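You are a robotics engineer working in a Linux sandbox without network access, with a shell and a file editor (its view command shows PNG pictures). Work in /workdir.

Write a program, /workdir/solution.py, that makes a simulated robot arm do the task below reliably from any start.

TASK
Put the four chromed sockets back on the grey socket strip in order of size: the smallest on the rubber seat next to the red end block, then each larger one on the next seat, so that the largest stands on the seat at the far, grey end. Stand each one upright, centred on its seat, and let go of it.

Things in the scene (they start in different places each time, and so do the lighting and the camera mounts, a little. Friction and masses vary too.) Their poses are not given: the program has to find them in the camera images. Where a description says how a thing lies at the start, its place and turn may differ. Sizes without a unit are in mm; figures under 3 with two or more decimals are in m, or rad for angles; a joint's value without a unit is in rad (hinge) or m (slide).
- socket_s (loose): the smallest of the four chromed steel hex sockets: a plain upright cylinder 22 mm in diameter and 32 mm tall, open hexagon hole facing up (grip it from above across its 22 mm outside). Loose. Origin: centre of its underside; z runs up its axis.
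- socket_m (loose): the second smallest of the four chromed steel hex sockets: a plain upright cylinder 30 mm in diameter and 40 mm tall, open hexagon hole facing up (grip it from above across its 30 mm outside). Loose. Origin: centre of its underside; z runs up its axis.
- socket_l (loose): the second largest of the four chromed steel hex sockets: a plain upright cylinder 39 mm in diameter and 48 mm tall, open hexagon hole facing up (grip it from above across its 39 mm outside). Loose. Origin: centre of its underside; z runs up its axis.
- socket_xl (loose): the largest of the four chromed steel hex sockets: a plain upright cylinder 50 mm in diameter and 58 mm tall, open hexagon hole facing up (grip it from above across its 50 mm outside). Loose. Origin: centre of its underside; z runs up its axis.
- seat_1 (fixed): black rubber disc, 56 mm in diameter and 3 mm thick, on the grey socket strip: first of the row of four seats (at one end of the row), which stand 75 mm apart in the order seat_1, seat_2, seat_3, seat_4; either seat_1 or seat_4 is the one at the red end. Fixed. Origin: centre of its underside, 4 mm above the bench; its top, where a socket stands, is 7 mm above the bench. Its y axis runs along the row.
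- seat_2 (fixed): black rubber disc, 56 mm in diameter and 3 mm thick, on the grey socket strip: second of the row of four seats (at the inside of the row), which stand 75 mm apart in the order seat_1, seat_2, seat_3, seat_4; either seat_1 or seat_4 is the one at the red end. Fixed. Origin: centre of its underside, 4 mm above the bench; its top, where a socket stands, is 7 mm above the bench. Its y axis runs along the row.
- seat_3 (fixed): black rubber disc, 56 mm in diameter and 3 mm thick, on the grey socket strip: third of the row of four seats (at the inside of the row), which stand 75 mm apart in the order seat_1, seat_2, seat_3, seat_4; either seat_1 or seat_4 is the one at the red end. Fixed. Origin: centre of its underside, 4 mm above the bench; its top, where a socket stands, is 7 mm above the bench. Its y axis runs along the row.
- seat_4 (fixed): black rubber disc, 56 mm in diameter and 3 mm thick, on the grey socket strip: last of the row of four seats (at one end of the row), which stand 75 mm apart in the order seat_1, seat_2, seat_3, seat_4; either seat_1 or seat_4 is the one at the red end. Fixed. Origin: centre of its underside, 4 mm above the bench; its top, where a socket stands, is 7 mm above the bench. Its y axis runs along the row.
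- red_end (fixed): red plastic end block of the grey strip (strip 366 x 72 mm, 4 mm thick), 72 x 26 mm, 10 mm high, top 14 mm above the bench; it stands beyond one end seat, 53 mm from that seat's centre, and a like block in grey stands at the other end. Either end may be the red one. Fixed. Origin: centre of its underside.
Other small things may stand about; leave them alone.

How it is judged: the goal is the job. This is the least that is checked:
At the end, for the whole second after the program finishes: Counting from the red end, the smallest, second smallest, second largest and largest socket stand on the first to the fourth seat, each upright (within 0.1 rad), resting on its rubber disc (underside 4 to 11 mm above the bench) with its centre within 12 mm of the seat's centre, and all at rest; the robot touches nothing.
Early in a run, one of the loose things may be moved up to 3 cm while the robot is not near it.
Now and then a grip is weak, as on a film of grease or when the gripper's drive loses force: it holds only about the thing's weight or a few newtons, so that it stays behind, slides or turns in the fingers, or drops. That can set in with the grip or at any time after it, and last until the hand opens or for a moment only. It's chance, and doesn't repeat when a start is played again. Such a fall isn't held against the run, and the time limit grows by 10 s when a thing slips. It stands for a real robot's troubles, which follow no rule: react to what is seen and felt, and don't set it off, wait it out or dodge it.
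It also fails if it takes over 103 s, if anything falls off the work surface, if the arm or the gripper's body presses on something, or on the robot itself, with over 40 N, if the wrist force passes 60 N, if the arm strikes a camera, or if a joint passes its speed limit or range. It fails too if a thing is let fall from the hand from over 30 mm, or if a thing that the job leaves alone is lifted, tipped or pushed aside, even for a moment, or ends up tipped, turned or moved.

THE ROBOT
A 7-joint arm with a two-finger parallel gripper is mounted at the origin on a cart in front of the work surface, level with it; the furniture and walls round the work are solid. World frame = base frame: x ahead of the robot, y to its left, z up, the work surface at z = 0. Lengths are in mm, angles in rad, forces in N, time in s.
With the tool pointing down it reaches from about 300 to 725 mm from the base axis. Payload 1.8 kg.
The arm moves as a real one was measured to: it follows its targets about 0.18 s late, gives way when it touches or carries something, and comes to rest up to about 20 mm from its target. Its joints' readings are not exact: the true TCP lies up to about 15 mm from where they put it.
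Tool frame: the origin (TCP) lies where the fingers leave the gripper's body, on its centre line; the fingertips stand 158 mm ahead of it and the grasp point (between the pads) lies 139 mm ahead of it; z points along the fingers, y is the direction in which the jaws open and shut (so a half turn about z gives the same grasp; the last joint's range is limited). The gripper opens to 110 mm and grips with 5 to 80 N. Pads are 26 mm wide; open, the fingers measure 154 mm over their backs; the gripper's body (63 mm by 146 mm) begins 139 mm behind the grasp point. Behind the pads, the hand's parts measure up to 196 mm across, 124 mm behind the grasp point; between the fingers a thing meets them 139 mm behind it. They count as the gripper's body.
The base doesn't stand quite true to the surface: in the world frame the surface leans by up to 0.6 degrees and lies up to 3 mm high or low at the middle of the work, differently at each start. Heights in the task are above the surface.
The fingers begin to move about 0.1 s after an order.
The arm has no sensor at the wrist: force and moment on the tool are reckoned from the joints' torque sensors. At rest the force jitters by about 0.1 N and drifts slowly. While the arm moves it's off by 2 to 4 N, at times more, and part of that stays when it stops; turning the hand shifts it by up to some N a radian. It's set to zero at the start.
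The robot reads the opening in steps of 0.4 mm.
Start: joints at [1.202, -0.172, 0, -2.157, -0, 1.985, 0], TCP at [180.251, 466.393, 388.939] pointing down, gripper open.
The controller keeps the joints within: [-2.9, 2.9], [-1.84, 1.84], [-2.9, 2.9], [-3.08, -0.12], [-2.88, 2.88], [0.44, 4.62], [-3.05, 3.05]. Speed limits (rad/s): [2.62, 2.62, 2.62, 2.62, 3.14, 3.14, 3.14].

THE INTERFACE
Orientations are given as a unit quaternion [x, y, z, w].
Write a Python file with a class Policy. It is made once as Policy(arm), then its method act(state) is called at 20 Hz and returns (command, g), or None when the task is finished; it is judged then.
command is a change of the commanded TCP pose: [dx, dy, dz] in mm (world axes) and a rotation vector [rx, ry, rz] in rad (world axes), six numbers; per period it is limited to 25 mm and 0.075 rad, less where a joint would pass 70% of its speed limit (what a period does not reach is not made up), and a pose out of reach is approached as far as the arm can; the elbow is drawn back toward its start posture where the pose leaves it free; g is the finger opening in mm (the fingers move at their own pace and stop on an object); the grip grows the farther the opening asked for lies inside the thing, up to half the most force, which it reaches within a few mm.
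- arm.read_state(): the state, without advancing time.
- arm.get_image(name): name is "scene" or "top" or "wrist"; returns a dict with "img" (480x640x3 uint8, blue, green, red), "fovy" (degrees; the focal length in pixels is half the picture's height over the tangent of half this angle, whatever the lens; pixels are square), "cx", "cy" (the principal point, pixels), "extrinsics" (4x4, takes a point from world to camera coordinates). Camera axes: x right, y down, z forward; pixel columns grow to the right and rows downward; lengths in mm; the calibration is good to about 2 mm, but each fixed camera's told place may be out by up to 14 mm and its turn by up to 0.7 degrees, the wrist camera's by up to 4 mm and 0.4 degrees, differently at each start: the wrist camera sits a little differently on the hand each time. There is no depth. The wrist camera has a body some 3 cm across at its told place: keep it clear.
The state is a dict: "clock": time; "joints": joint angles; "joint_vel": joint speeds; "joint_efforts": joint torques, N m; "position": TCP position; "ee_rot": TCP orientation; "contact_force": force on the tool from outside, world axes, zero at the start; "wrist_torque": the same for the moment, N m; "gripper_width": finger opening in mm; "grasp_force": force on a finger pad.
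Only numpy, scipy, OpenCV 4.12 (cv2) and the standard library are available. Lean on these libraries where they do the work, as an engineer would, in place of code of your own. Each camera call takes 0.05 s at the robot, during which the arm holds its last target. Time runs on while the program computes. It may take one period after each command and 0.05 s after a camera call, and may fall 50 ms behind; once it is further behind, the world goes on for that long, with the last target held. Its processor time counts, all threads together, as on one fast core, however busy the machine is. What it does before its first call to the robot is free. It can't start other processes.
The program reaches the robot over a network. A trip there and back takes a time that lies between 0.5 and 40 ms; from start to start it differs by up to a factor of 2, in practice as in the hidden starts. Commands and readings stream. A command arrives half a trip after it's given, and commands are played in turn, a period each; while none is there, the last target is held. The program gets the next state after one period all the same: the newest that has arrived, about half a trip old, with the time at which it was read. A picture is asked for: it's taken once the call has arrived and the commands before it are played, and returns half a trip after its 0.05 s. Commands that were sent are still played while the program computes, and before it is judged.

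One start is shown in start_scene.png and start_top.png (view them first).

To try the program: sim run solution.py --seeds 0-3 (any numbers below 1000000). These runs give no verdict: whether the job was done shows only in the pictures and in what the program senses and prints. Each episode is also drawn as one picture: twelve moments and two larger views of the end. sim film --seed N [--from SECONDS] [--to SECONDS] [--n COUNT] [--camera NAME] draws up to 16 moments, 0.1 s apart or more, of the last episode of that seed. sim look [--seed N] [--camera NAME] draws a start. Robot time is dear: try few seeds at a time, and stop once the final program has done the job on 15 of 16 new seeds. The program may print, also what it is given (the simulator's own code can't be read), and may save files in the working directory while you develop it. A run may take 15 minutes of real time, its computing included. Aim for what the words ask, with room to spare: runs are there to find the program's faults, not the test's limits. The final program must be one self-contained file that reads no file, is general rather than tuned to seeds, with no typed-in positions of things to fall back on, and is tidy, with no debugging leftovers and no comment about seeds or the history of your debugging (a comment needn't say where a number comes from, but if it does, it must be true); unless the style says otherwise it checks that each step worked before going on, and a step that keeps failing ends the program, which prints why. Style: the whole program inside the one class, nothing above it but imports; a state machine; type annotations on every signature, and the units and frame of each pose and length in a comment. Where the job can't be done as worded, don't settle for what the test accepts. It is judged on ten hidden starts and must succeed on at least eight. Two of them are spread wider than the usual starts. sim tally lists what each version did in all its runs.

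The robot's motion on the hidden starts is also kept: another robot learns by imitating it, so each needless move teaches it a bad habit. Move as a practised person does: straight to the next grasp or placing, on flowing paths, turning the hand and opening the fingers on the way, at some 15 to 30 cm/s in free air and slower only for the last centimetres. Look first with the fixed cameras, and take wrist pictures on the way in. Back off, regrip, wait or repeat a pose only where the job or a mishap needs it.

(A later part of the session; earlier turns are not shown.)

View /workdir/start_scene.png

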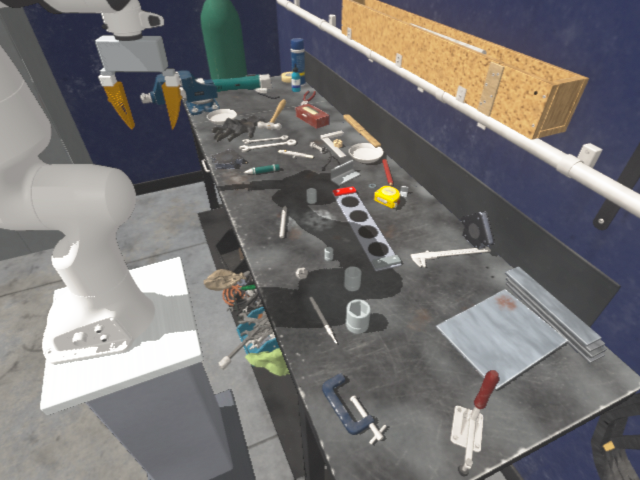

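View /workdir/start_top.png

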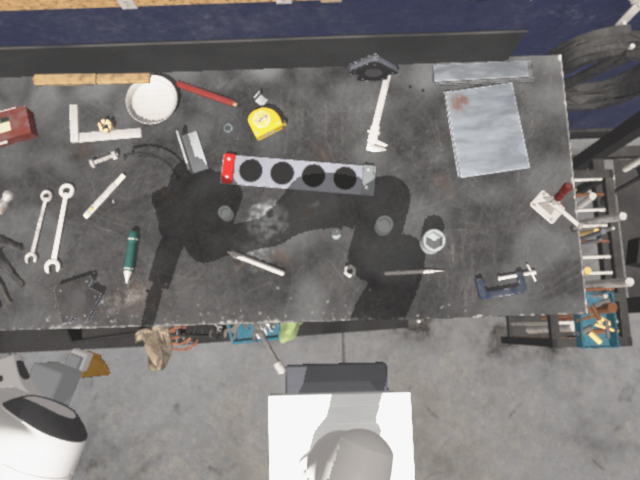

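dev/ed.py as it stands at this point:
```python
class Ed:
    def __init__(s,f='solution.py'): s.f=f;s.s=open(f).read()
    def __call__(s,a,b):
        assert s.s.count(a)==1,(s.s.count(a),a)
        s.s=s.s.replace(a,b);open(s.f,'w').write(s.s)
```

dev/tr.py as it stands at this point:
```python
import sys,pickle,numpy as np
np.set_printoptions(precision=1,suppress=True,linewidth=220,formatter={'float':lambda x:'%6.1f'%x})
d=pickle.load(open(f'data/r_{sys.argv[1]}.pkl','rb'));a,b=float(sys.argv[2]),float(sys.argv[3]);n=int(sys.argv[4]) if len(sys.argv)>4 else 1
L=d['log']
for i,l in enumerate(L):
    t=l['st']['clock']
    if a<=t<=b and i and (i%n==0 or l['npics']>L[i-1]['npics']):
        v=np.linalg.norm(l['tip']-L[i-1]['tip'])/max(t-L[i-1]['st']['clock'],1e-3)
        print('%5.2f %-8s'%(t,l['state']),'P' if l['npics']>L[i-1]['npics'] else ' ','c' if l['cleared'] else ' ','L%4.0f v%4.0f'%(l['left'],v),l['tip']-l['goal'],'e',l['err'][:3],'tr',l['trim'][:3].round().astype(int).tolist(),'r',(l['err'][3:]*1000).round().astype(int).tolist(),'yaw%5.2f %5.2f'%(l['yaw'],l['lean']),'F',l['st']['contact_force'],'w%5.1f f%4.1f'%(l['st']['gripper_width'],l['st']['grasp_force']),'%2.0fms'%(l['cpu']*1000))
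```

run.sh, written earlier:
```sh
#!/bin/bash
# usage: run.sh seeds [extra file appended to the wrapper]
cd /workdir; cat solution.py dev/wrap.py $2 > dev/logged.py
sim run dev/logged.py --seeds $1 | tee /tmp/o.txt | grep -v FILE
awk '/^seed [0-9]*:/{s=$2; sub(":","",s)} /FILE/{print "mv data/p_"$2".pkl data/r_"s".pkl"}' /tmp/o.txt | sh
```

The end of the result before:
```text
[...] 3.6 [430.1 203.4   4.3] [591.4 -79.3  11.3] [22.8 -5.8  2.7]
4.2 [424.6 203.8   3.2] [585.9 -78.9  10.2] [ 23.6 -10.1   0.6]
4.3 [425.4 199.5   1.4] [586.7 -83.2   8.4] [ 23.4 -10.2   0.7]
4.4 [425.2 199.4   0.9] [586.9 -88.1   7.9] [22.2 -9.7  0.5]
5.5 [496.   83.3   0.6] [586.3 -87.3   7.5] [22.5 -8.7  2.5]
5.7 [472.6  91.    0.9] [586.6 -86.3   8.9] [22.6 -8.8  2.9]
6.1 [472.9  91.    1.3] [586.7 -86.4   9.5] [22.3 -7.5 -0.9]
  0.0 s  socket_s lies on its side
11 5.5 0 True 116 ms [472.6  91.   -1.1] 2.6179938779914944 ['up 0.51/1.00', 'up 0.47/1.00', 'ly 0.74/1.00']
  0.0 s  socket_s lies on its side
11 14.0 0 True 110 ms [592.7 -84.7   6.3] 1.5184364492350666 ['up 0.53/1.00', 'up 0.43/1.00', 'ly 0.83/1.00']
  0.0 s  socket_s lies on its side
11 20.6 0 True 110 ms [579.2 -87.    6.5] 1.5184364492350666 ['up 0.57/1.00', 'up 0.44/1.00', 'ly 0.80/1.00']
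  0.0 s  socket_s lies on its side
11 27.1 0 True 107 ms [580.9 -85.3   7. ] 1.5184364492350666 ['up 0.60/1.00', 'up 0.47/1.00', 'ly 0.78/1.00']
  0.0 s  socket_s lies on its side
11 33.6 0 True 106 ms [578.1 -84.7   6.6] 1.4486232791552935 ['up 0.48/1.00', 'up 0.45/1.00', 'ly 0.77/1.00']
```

```bash
cd /workdir && export OMP_NUM_THREADS=1; python - <<'E'
import sys;sys.path.insert(0,'dev')
from ed import Ed
r=Ed()
r('''    LYING_GRIP_HEIGHTS = (4.0, 7.0, 11.0, 15.0)  # and of a lying one
''','''    LYING_GRIP_HEIGHTS = (0.0, 3.0, 7.0, 12.0)  # and of a lying one
    LEANING_GRIP = np.array([0.0, 0.0, 9.5])  # from a socket's middle to the tip, for a quarter turn
''')
r('''        k = self.job
        middle = self.HEIGHTS[k] / 2 if self.inverted else self.RADII[k]  # mm above the seat
        goal = np.r_[self.target[:2], self.seats[k, 2] + middle + 2]  # mm, world
        self._hop(goal, goal[2] + 8, self.open_side * np.pi / 4)
''','''        k, lean = self.job, self.open_side * np.pi / 4
        middle = self.seats[k, 2] + (self.HEIGHTS[k] / 2 if self.inverted else self.RADII[k])  # mm, world
        goal = np.r_[self.target[:2], middle] + self._attitude(self.yaw, lean).apply(self.LEANING_GRIP)
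        self._hop(goal, middle + 6, lean)
''')
r('''        goal = seat + [0, 0, radius if self.inverted else half]  # mm, world
        self._hop(goal, seat[2] + np.hypot(radius, half) + 14, -self.move.lean)
''','''        middle, lean = seat + [0, 0, radius if self.inverted else half], -self.move.lean  # mm, world
        goal = middle + self._attitude(self.yaw, lean).apply(self.LEANING_GRIP)
        self._hop(goal, seat[2] + np.hypot(radius, half) + 10, lean)
''')
r=Ed('dev/wrap.py')
r("    def _match_map(","""    def _confirm(s,view,k,leads,slack):
        o=super()._confirm(view,k,leads,slack);s._a.pics[-1].setdefault('sup',[]).append((k,None if o is None else (o.heading is None,o.support,o.share),sorted(l.support for l in leads)));return o
    def _match_map(""")
E
dev/run.sh 11 dev/drop_flip.py
```

```text
seed 11: ran (66.05 s, 0.67 s of it while the program computed)
  peaks (forces smoothed over 0.04 s; joint_speed as a share of its limit): {'wrist_N': 9.86, 'joint_speed': 0.42}
  printed:
      4.2 inject 0 [444. 188.  88.] [  75. -208.   17.]
      4.8 s  socket_s slipped out of the fingers
      5.7 s  socket_s lies on its side
     17.2 s  socket_s stands 11.7 mm from its seat's centre
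     20.8 s  socket_s stands 1.5 mm from its seat's centre
     23.7 inject 1 [ 459. -135.   81.] [108. 128.  33.]
     24.2 s  socket_m slipped out of the fingers
     25.2 s  socket_m lies on its side
     36.9 s  socket_m stands 7.8 mm from its seat's centre
     40.2 s  socket_m stands 0.5 mm from its seat's centre
     42.9 inject 2 [515. 156.  36.] [  1. -15. 120.]
     45.2 s  socket_l stands 1.0 mm from its seat's centre
     49.3 inject 3 [ 495. -159.  115.] [127. 221.   6.]
     49.9 s  socket_xl slipped out of the fingers
     52.2 s  socket_xl lies on its side
     64.0 s  socket_xl stands 4.1 mm from its seat's centre
     64.6 s  all four sockets stand on their seats
seed 11 drawn, picture: /workdir/pics/film_36_11.png
1 run
```

View /workdir/pics/film_36_11.png

```bash
cd /workdir && export OMP_NUM_THREADS=1; python dev/again.py 11; python dev/tr.py 11 9.8 17.5 3;  python dev/tr.py 11 57.5 63 3
```

View /workdir/dev/a.png

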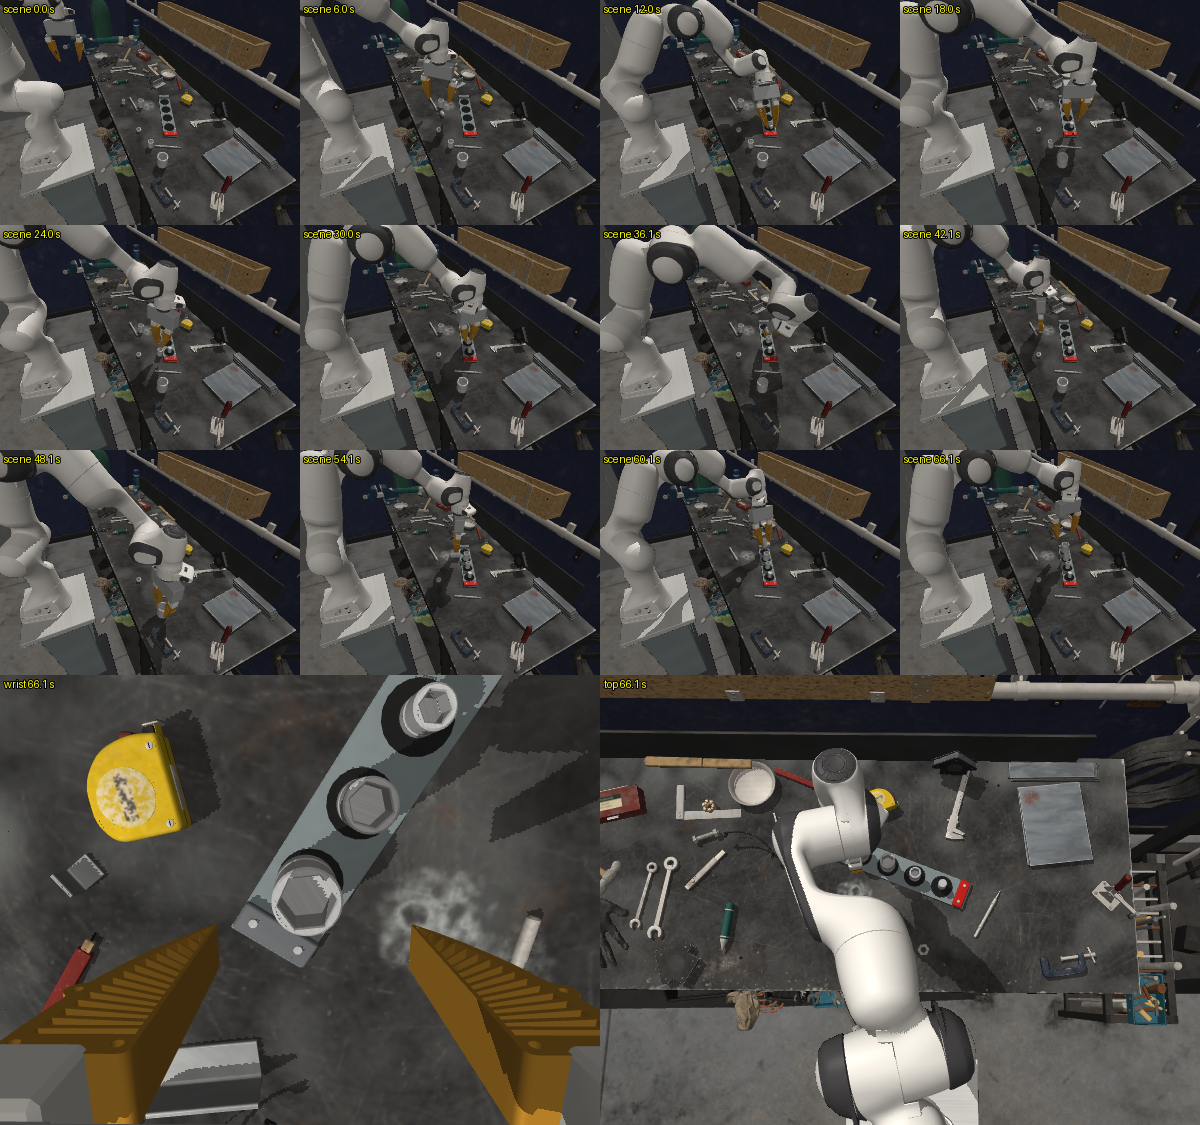

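```text
  0.0 s  socket_s lies on its side
11 5.7 0 True 106 ms [488.7  75.7  -0.4] 4.834562028024292 ['up 0.49/1.00', 'up 0.42/1.00', 'ly 0.90/1.00']
11 17.2 0 True 110 ms [593.7 -92.5   6.6] None ['up 0.75/1.00', 'ly 0.54/1.00']
  0.0 s  socket_m lies on its side
11 25.2 1 True 99 ms [529.  -22.3  -0.7] 1.8675022996339325 ['up 0.33/1.00', 'up 0.45/1.00', 'ly 0.76/1.00']
11 36.9 1 True 92 ms [618.9  -6.6   6.8] None ['up 0.91/1.00']
11 51.1 3 False 83 ms [545.4 -71.7   0. ] None []
  0.0 s  socket_xl lies on its side
11 52.2 3 True 120 ms [590.9 103.7  -0.7] 2.7401669256310974 ['up 0.39/1.00', 'up 0.44/1.00', 'ly 0.72/1.00']
11 64.0 3 True 94 ms [671.3 132.1   5.9] None ['up 0.77/1.00', 'ly 0.60/0.94']
 9.88 _carry     c L   2 v  94 [  -1.8    0.3   15.7] e [   0.9    1.2    1.5] tr [0, -1, -1] r [3, -3, 1] yaw 1.42  0.00 F [  -2.2   -0.7    1.7] w 19.7 f 9.0  1ms
10.03 _carry     c L  -3 v  51 [  -1.9    0.7    5.7] e [   1.7   -0.3    3.1] tr [1, -1, -1] r [2, -6, 0] yaw 1.42  0.00 F [  -1.4    1.2    0.7] w 19.7 f 9.0  2ms
10.18 _carry     c L  -9 v  28 [  -0.9    0.1    1.2] e [   0.9   -0.1    1.3] tr [1, -1, -1] r [1, -3, 1] yaw 1.42  0.00 F [   0.9   -1.2    2.4] w 19.7 f 9.0  1ms
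10.33 _release     L   0 v  22 [  -0.2   -0.2    0.0] e [   0.2    0.2    0.0] tr [1, -1, -1] r [0, -1, 2] yaw 1.42  0.00 F [   0.6   -0.2    7.4] w 19.7 f10.3  1ms
10.48 _release     L   0 v   7 [   1.0    0.1    0.1] e [  -1.0   -0.1   -0.1] tr [1, -1, -1] r [-1, 2, 2] yaw 1.42  0.00 F [   0.0    0.3    5.5] w 23.1 f 2.2  1ms
10.63 _lean        L  21 v   3 [   2.2    7.1   -5.0] e [  -1.2   -0.5   -0.2] tr [1, -1, -1] r [-2, 2, 2] yaw 1.42  0.04 F [   0.8   -0.5    3.4] w 39.3 f 1.2  2ms
10.78 _lean        L  13 v  29 [   2.1    5.3   -4.1] e [  -1.3    0.5    1.3] tr [1, -1, -1] r [0, 2, -4] yaw 1.42  0.17 F [   1.1   -1.1    0.1] w 40.1 f 0.1  1ms
10.93 _lean        L  13 v  62 [  -1.4   -1.6    1.0] e [   1.9    4.5    3.8] tr [1, -1, -1] r [7, -5, -3] yaw 1.42  0.30 F [   0.4   -2.3    1.2] w 40.1 f 0.0  1ms
11.08 _lean        L  13 v  67 [  -2.0    2.1    8.9] e [   2.1   -1.1    1.2] tr [1, -1, -1] r [-8, -4, -2] yaw 1.42  0.43 F [   1.3   -1.8    1.3] w 40.1 f 0.0  0ms
11.23 _lean        L  13 v  33 [  -2.7    6.5   14.7] e [   2.8   -6.2   -2.7] tr [1, -2, -1] r [-19, -3, -4] yaw 1.42  0.57 F [   1.6    0.2    2.5] w 40.1 f 0.0  1ms
11.38 _lean        L  13 v  24 [  -3.6    5.0   14.4] e [   3.6   -5.0   -1.8] tr [2, -2, -1] r [-23, -6, -1] yaw 1.42  0.70 F [   1.3    1.9    1.2] w 40.1 f 0.0  1ms
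11.53 _lean        L  13 v  25 [  -3.2    2.0   11.3] e [   3.2   -2.0    1.4] tr [2, -2, -1] r [-22, -8, 1] yaw 1.42  0.77 F [   1.9    1.1    0.7] w 40.1 f 0.0  0ms
11.68 _lean      c L   4 v  35 [  -1.0    3.2    8.5] e [   1.0   -3.1    4.2] tr [2, -2, 0] r [-21, -6, 1] yaw 1.42  0.78 F [   0.9    3.4    1.2] w 40.1 f 0.0  1ms
11.83 _lean      c L  -0 v  29 [   1.8    4.5    4.8] e [  -1.8   -4.5    5.6] tr [2, -3, 0] r [-16, -1, -3] yaw 1.42  0.78 F [   1.7    3.5    2.8] w 40.1 f 0.4  2ms
11.98 _grip      c L  -0 v  39 [   4.4    2.4    3.0] e [  -4.4   -2.4    1.6] tr [2, -3, 0] r [-5, 4, -6] yaw 1.42  0.79 F [   2.8    4.4    4.5] w 40.1 f 1.7  1ms
12.13 _carry       L  47 v  15 [   5.7  -12.4   -1.2] e [  -7.6   -0.8   -2.5] tr [1, -3, 0] r [-2, 8, -8] yaw 1.42  0.79 F [   2.0    4.1    4.1] w 17.0 f40.8  1ms
12.28 _carry       L  31 v   3 [   5.4  -12.6   -1.3] e [  -7.4   -0.6   -3.2] tr [1, -3, 0] r [-4, 8, -8] yaw 1.42  0.75 F [   2.1    4.1    4.5] w 17.0 f40.8  2ms
12.43 _carry       L  21 v  20 [   4.5  -11.7    0.1] e [  -6.1    0.9   -0.3] tr [0, -3, 0] r [3, 6, -6] yaw 1.42  0.62 F [   2.1    2.7    1.0] w 17.0 f40.4  1ms
12.58 _carry       L  20 v  69 [   2.1   -4.9    3.3] e [  -2.9   -0.7    6.3] tr [0, -3, 1] r [10, -2, 5] yaw 1.42  0.49 F [   3.0    3.1   -2.3] w 17.0 f40.0  0ms
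12.73 _carry       L  20 v  65 [   4.3    0.1   10.5] e [  -4.5   -2.0    6.1] tr [0, -3, 1] r [4, -5, 1] yaw 1.42  0.35 F [   1.9    3.6    0.1] w 17.0 f40.0  1ms
12.88 _carry       L  20 v  65 [   3.1   -4.2   19.8] e [  -3.1    3.6   -0.6] tr [-1, -3, 1] r [4, -4, 4] yaw 1.42  0.22 F [   1.2    3.3    1.1] w 17.0 f40.0  1ms
13.03 _carry       L  20 v  23 [  -0.2   -4.4   22.8] e [   0.2    4.3   -2.9] tr [0, -2, 0] r [2, -5, 3] yaw 1.42  0.08 F [   1.4    0.3    1.9] w 17.0 f40.0  0ms
13.18 _carry       L  20 v  26 [  -2.1   -1.2   21.3] e [   2.1    1.2   -1.3] tr [0, -2, 0] r [3, -7, 0] yaw 1.42 -0.05 F [   0.9    0.1    1.4] w 17.0 f40.0  1ms
13.33 _carry       L  20 v   3 [  -2.4   -0.3   20.4] e [   2.4    0.3   -0.3] tr [0, -2, 0] r [4, -8, -3] yaw 1.42 -0.19 F [   0.8    0.0   -0.2] w 17.0 f40.0  1ms
13.48 _carry       L  20 v  19 [  -1.8   -2.1   21.0] e [   1.8    2.1   -0.9] tr [0, -2, 0] r [7, -4, -4] yaw 1.42 -0.32 F [   0.8   -1.3    0.3] w 17.0 f40.0  1ms
13.63 _carry       L  20 v  21 [  -0.4   -4.8   22.3] e [   0.4    4.8   -2.2] tr [0, -1, 0] r [18, 10, 1] yaw 1.42 -0.46 F [  -0.3   -3.0   -0.2] w 17.0 f40.0  2ms
13.78 _carry       L  20 v  42 [  -7.5   -2.8   22.5] e [   7.5    2.8   -2.4] tr [1, -1, 0] r [21, -10, 2] yaw 1.42 -0.59 F [  -0.2   -1.3   -1.6] w 17.0 f40.0  1ms
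13.93 _carry       L  20 v  29 [  -4.6   -1.1   22.3] e [   4.6    1.1   -2.2] tr [1, -1, 0] r [20, -8, -1] yaw 1.42 -0.72 F [   0.1   -1.6   -0.6] w 17.0 f40.0  2ms
14.08 _carry       L  20 v  17 [  -3.5   -1.5   20.1] e [   3.5    1.5    0.1] tr [2, -1, 0] r [19, -10, -1] yaw 1.42 -0.77 F [   0.8   -3.2   -0.3] w 17.0 f40.0  2ms
14.23 _carry       L  20 v  37 [  -2.1   -4.0   16.7] e [   2.1    4.0    3.4] tr [2, -1, 0] r [19, -7, 0] yaw 1.42 -0.78 F [  -0.3   -2.4   -1.6] w 17.0 f40.0  1ms
14.38 _carry       L  20 v  17 [   0.1   -4.5   14.3] e [  -0.1    4.5    5.8] tr [2, 0, 1] r [14, -3, 3] yaw 1.42 -0.78 F [  -1.7   -4.5   -3.1] w 17.0 f40.0  1ms
14.53 _carry     c L  18 v  27 [   1.3   -1.5   16.0] e [  -1.3    1.5    4.1] tr [1, 0, 1] r [7, 0, 1] yaw 1.42 -0.79 F [   0.2   -5.0   -2.4] w 17.0 f40.0  1ms
14.68 _carry     c L   9 v  12 [   1.6   -0.4   18.5] e [  -1.6    0.4    1.4] tr [1, 0, 1] r [5, 2, 2] yaw 1.42 -0.79 F [   0.4   -3.6   -1.0] w 17.0 f40.0  1ms
14.83 _carry     c L   3 v  18 [   1.2   -0.6   17.7] e [  -1.2    0.6   -1.9] tr [1, 0, 1] r [3, 3, 2] yaw 1.42 -0.79 F [   0.1   -3.6   -0.5] w 17.0 f40.0  1ms
14.98 _carry     c L  -2 v  52 [  -0.6    0.6   11.8] e [   0.6   -0.6   -2.3] tr [1, 0, 1] r [-1, 1, -1] yaw 1.42 -0.79 F [  -0.4   -3.0   -2.0] w 17.0 f40.0  1ms
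15.13 _carry     c L  -7 v  50 [   0.4    1.1    3.4] e [  -0.4   -1.1    0.2] tr [1, 0, 1] r [1, 1, 3] yaw 1.42 -0.79 F [   0.2   -3.5   -1.5] w 17.0 f40.0  1ms
15.28 _carry     c L -13 v  26 [   0.5    2.5   -1.1] e [  -0.5   -2.5   -0.6] tr [1, -1, 1] r [-5, 1, 0] yaw 1.42 -0.79 F [   0.2   -2.7   -1.4] w 17.0 f40.0  1ms
15.43 _carry     c L -18 v  45 [   0.2    0.2   -6.4] e [  -0.2   -0.2   -0.7] tr [1, -1, 1] r [-1, 1, 3] yaw 1.42 -0.79 F [  -0.4   -3.6   -2.1] w 17.0 f40.1  2ms
15.58 _carry     c L -22 v  20 [   0.7    1.8   -9.0] e [  -0.7   -1.8   -3.3] tr [1, -1, 1] r [-5, 1, 3] yaw 1.42 -0.79 F [  -0.8   -3.7   -0.0] w 17.0 f41.6  1ms
15.73 _carry     c L -22 v   7 [   0.6    0.9   -9.9] e [  -0.6   -0.9   -7.6] tr [1, -1, 1] r [-6, 2, 1] yaw 1.42 -0.79 F [   0.4   -3.4    2.6] w 17.0 f42.6  2ms
15.88 _release     L   0 v   1 [   0.6    1.3    0.0] e [  -0.6   -1.3    0.0] tr [1, -1, 1] r [-7, 3, 0] yaw 1.42 -0.79 F [   0.1   -4.6    2.9] w 17.0 f42.5  1ms
16.03 _release     L   0 v   8 [   0.6    1.5    0.2] e [  -0.6   -1.5   -0.2] tr [1, -1, 1] r [-7, 4, -2] yaw 1.42 -0.79 F [  -0.1   -4.2    1.1] w 20.0 f 5.8  1ms
16.18 _search    c L  95 v  12 [   5.5   23.8  -91.2] e [   0.7   -0.1    0.6] tr [1, -1, 1] r [-11, 9, -1] yaw 1.42 -0.77 F [   2.0   -3.9   -2.4] w 38.9 f 0.2  1ms
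16.33 _search    c L  68 v  16 [   4.8   24.0  -90.3] e [   1.4   -0.3    2.2] tr [1, -1, 1] r [-6, 3, -6] yaw 1.42 -0.67 F [   1.8   -3.3   -3.6] w 49.1 f 0.1  1ms
16.48 _search    c L  40 v  92 [   7.0   20.6  -82.0] e [  -0.8    3.1    6.8] tr [1, -1, 2] r [-2, -4, -5] yaw 1.42 -0.53 F [  -0.4   -3.7   -5.0] w 49.9 f 0.0  1ms
16.63 _search    c L  19 v 188 [  10.1   17.7  -59.6] e [  -4.0    5.7    7.8] tr [0, 0, 2] r [-1, -6, -4] yaw 1.42 -0.40 F [   0.4   -4.4   -2.3] w 49.9 f 0.0  2ms
16.78 _search    c L   5 v 218 [   9.9   22.3  -27.1] e [  -4.3   -0.6   -0.1] tr [0, 0, 2] r [-2, -5, -7] yaw 1.42 -0.26 F [  -0.3   -2.8   -1.7] w 49.9 f 0.0  1ms
16.93 _search    c L  -0 v 131 [   6.1   19.5   -3.4] e [  -2.1   -4.3   -6.4] tr [0, -1, 1] r [3, 1, -4] yaw 1.42 -0.13 F [   1.4   -1.6    1.4] w 49.9 f 0.0  1ms
17.08 _search    c L  -0 v  88 [  -0.3    8.5    2.5] e [   2.0   -1.9   -5.2] tr [0, -1, 1] r [-1, 1, 0] yaw 1.42 -0.03 F [  -0.9   -2.2    1.1] w 85.4 f 0.0  2ms
17.23 _reach   P   L  85 v  17 [ -10.1   -9.5   80.7] e [   2.3   -1.1   -1.0] tr [1, -1, 1] r [-9, -2, 3] yaw 1.41 -0.01 F [   0.3   -2.5   -0.6] w108.9 f 0.0 130ms
17.43 _reach   P   L  81 v  39 [  -7.8   -3.1   79.3] e [  -1.0   -9.5    0.2] tr [0, -1, 1] r [-25, 3, -2] yaw 1.39 -0.01 F [   1.4   -0.3   -0.5] w110.0 f 0.0 29ms
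57.50 _lean        L  19 v   0 [  -0.2    6.2   -8.2] e [  -1.0    0.3    0.1] tr [-1, 1, -1] r [2, 0, -5] yaw-1.38 -0.08 F [  -1.3    3.6    1.6] w 67.7 f 0.0  2ms
57.65 _lean        L  13 v  44 [   0.1    3.8   -7.1] e [  -1.1    1.2    3.8] tr [-1, 1, -1] r [0, 0, 0] yaw-1.38 -0.21 F [  -0.4    3.5   -0.2] w 68.0 f 0.0  1ms
57.80 _lean        L  13 v  69 [  -1.8   -2.8    0.4] e [   1.3    5.1    5.0] tr [-1, 1, 0] r [7, -6, 2] yaw-1.38 -0.35 F [   1.0    4.4   -0.0] w 68.0 f 0.0  1ms
57.95 _lean        L  13 v  77 [  -3.3    2.7   10.4] e [   3.2   -1.9    0.0] tr [-1, 1, -1] r [-8, -8, 2] yaw-1.38 -0.48 F [  -1.1    3.9    0.5] w 68.0 f 0.0  1ms
58.10 _lean        L  13 v  20 [  -5.9    4.4   15.5] e [   5.8   -4.2   -3.4] tr [0, 0, -1] r [-15, -11, 2] yaw-1.38 -0.62 F [  -0.6    4.4   -0.0] w 68.0 f 0.0  2ms
58.25 _lean        L  13 v  33 [  -5.5    1.9   13.1] e [   5.5   -1.8   -0.5] tr [1, 0, -1] r [-17, -15, 5] yaw-1.38 -0.73 F [  -0.6    5.7    0.3] w 68.0 f 0.0  1ms
58.40 _lean      c L  11 v  21 [  -3.8    0.4    9.7] e [   3.8   -0.3    2.9] tr [1, 0, -1] r [-16, -16, 6] yaw-1.38 -0.77 F [  -0.7    7.0   -0.4] w 68.0 f 0.0  1ms
58.55 _lean      c L   1 v  37 [  -1.9    3.9    7.1] e [   1.9   -3.8    5.4] tr [1, 0, 0] r [-17, -11, 4] yaw-1.38 -0.78 F [   0.5    5.5   -1.2] w 68.0 f 0.0  1ms
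58.70 _lean      c L  -0 v  31 [  -0.2    4.8    3.3] e [   0.2   -4.8    5.1] tr [1, -1, 0] r [-11, -5, 1] yaw-1.38 -0.78 F [   0.2    5.7   -0.5] w 68.0 f 0.0  1ms
58.85 _lean      c L  -0 v  33 [   0.9    1.3   -0.5] e [  -0.9   -1.3    3.6] tr [1, 0, 1] r [-4, -2, 2] yaw-1.38 -0.79 F [  -2.3    5.3   -3.5] w 68.0 f 0.0  1ms
59.00 _grip      c L  -0 v   4 [   0.9    0.2   -1.7] e [  -0.9   -0.2    2.6] tr [1, 0, 1] r [-5, -2, 2] yaw-1.38 -0.79 F [  -2.4    5.5   -1.4] w 68.0 f 0.0  1ms
59.15 _grip      c L  -0 v   8 [   0.8    1.4   -1.5] e [  -0.8   -1.4    1.7] tr [1, 0, 1] r [-7, -2, 0] yaw-1.38 -0.79 F [  -1.7    4.9   -1.6] w 65.0 f 0.0  1ms
59.30 _carry       L  53 v   2 [   4.1  -11.6   -4.9] e [  -1.6   -1.6    1.0] tr [1, -1, 1] r [-6, 0, -2] yaw-1.38 -0.77 F [  -0.9    5.7   -2.4] w 46.5 f40.0  2ms
59.45 _carry       L  35 v   5 [   4.3  -11.6   -4.6] e [  -1.9   -1.2    1.5] tr [0, -1, 1] r [-5, 1, -2] yaw-1.38 -0.67 F [  -2.1    5.6   -6.0] w 46.5 f40.0  1ms
59.60 _carry       L  27 v  67 [   4.5   -8.3    0.6] e [  -2.6   -1.2    3.8] tr [0, -1, 2] r [8, 6, 4] yaw-1.38 -0.53 F [  -1.8    7.4   -7.6] w 46.5 f40.0  1ms
59.75 _carry       L  26 v 108 [   4.7   -1.1   13.7] e [  -3.8   -3.3    2.2] tr [0, -1, 2] r [12, 0, 7] yaw-1.38 -0.40 F [  -1.8    8.0   -5.6] w 46.5 f40.0  1ms
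59.90 _carry       L  26 v  83 [   6.4   -1.6   27.4] e [  -6.1    0.2   -4.7] tr [-1, -1, 1] r [9, 2, 7] yaw-1.38 -0.26 F [   0.0    6.4   -5.1] w 46.5 f40.0  2ms
60.05 _carry       L  26 v  33 [   3.4   -5.7   32.4] e [  -3.3    5.3   -7.3] tr [-1, 0, 0] r [9, -2, 8] yaw-1.38 -0.13 F [   0.7    5.3   -3.7] w 46.5 f40.0  2ms
60.20 _carry       L  26 v  32 [   0.5   -4.1   30.4] e [  -0.5    4.0   -4.6] tr [-1, 0, 0] r [9, -4, 4] yaw-1.38  0.01 F [  -1.9    5.2   -3.4] w 46.5 f40.0  2ms
60.35 _carry       L  26 v  15 [  -0.6   -1.5   28.2] e [   0.7    1.5   -2.2] tr [-1, 0, 0] r [10, -4, 0] yaw-1.38  0.14 F [  -1.9    4.7   -3.5] w 46.5 f40.0  1ms
60.50 _carry       L  26 v  11 [  -0.6   -2.1   28.2] e [   0.6    2.1   -2.2] tr [-1, 0, 0] r [10, -3, -2] yaw-1.38  0.28 F [   0.3    3.1   -1.7] w 46.5 f40.0  1ms
60.65 _carry       L  26 v  20 [   1.3   -3.4   29.3] e [  -1.3    3.4   -3.3] tr [-1, 1, -1] r [10, 8, -1] yaw-1.38  0.41 F [  -1.0    3.3   -2.0] w 46.5 f40.0  1ms
60.80 _carry       L  26 v  46 [  -0.8   -4.9   29.9] e [   0.8    4.9   -3.8] tr [-1, 1, -1] r [19, 12, 5] yaw-1.38  0.55 F [  -0.2    1.7   -1.7] w 46.5 f40.0  1ms
60.95 _carry       L  26 v  22 [  -5.4   -3.0   29.0] e [   5.4    3.0   -3.0] tr [0, 1, -1] r [23, -2, 2] yaw-1.38  0.68 F [   1.2    2.2   -1.9] w 46.5 f40.0  1ms
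61.10 _carry       L  26 v  23 [  -2.4   -1.3   27.4] e [   2.4    1.3   -1.3] tr [0, 1, -1] r [22, 2, 1] yaw-1.38  0.76 F [   0.3    1.9   -1.2] w 46.5 f40.0  1ms
61.25 _carry     c L  20 v  29 [  -1.6   -2.9   24.4] e [   1.6    2.9    1.6] tr [0, 2, -1] r [22, 0, 2] yaw-1.38  0.78 F [  -0.4   -0.4   -2.1] w 46.5 f40.0  1ms
61.40 _carry     c L  10 v  29 [   1.0   -4.6   20.9] e [  -1.0    4.6    4.2] tr [0, 2, -1] r [17, 4, 4] yaw-1.38  0.78 F [   0.6   -0.8   -2.7] w 46.5 f40.0  1ms
61.55 _carry     c L   4 v  41 [   1.7   -1.9   16.6] e [  -1.7    1.9    2.1] tr [0, 2, 0] r [9, 5, 4] yaw-1.38  0.79 F [  -0.7   -0.7   -2.9] w 46.5 f40.0  1ms
61.70 _carry     c L  -1 v  42 [   0.7    1.0   10.9] e [  -0.7   -1.0    0.1] tr [0, 2, 0] r [4, 3, 1] yaw-1.38  0.79 F [   0.1    0.9   -1.0] w 46.5 f40.0  1ms
61.85 _carry     c L  -7 v  34 [  -0.6    0.9    5.6] e [   0.6   -0.9   -1.0] tr [0, 2, 0] r [2, 1, -2] yaw-1.38  0.79 F [   0.7    1.1   -1.3] w 46.5 f40.0  3ms
62.00 _carry     c L -12 v  30 [  -1.4    0.2    1.1] e [   1.4   -0.2   -2.1] tr [0, 2, 0] r [0, -2, -1] yaw-1.38  0.79 F [  -1.0   -0.9   -1.1] w 46.5 f40.0  1ms
62.15 _carry     c L -17 v  36 [  -0.2    1.0   -3.8] e [   0.2   -1.0   -2.5] tr [0, 2, 0] r [0, 0, 2] yaw-1.38  0.79 F [  -0.5    0.6   -1.3] w 46.5 f40.0  1ms
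62.30 _carry     c L -22 v  31 [  -1.0    2.6   -8.3] e [   1.0   -2.6   -3.3] tr [0, 2, 0] r [-3, -2, 0] yaw-1.38  0.79 F [   0.2    0.5   -2.9] w 46.5 f40.0  2ms
62.45 _release     L   0 v   3 [  -1.2    2.6    0.1] e [   1.2   -2.6   -0.1] tr [0, 2, 0] r [-7, -3, -1] yaw-1.38  0.79 F [  -1.6    1.0    1.0] w 46.5 f40.0  1ms
62.60 _search    c L  80 v  12 [   0.7   -5.4  -80.6] e [   0.3    0.3    1.1] tr [0, 2, -1] r [-11, -2, 0] yaw-1.38  0.79 F [   0.3    0.9    1.0] w 60.5 f 0.0  1ms
62.75 _search    c L  63 v   6 [   0.7   -5.4  -80.2] e [   0.3    0.2    0.8] tr [0, 2, 0] r [-11, -1, -1] yaw-1.38  0.75 F [   1.7    0.8   -0.0] w 70.7 f 0.0  1ms
62.90 _search    c L  37 v  26 [   1.6   -5.5  -79.2] e [  -0.6    0.3    5.1] tr [0, 2, 0] r [-5, 1, -5] yaw-1.38  0.62 F [   1.8    0.6   -2.2] w 77.9 f 0.0  2ms
```

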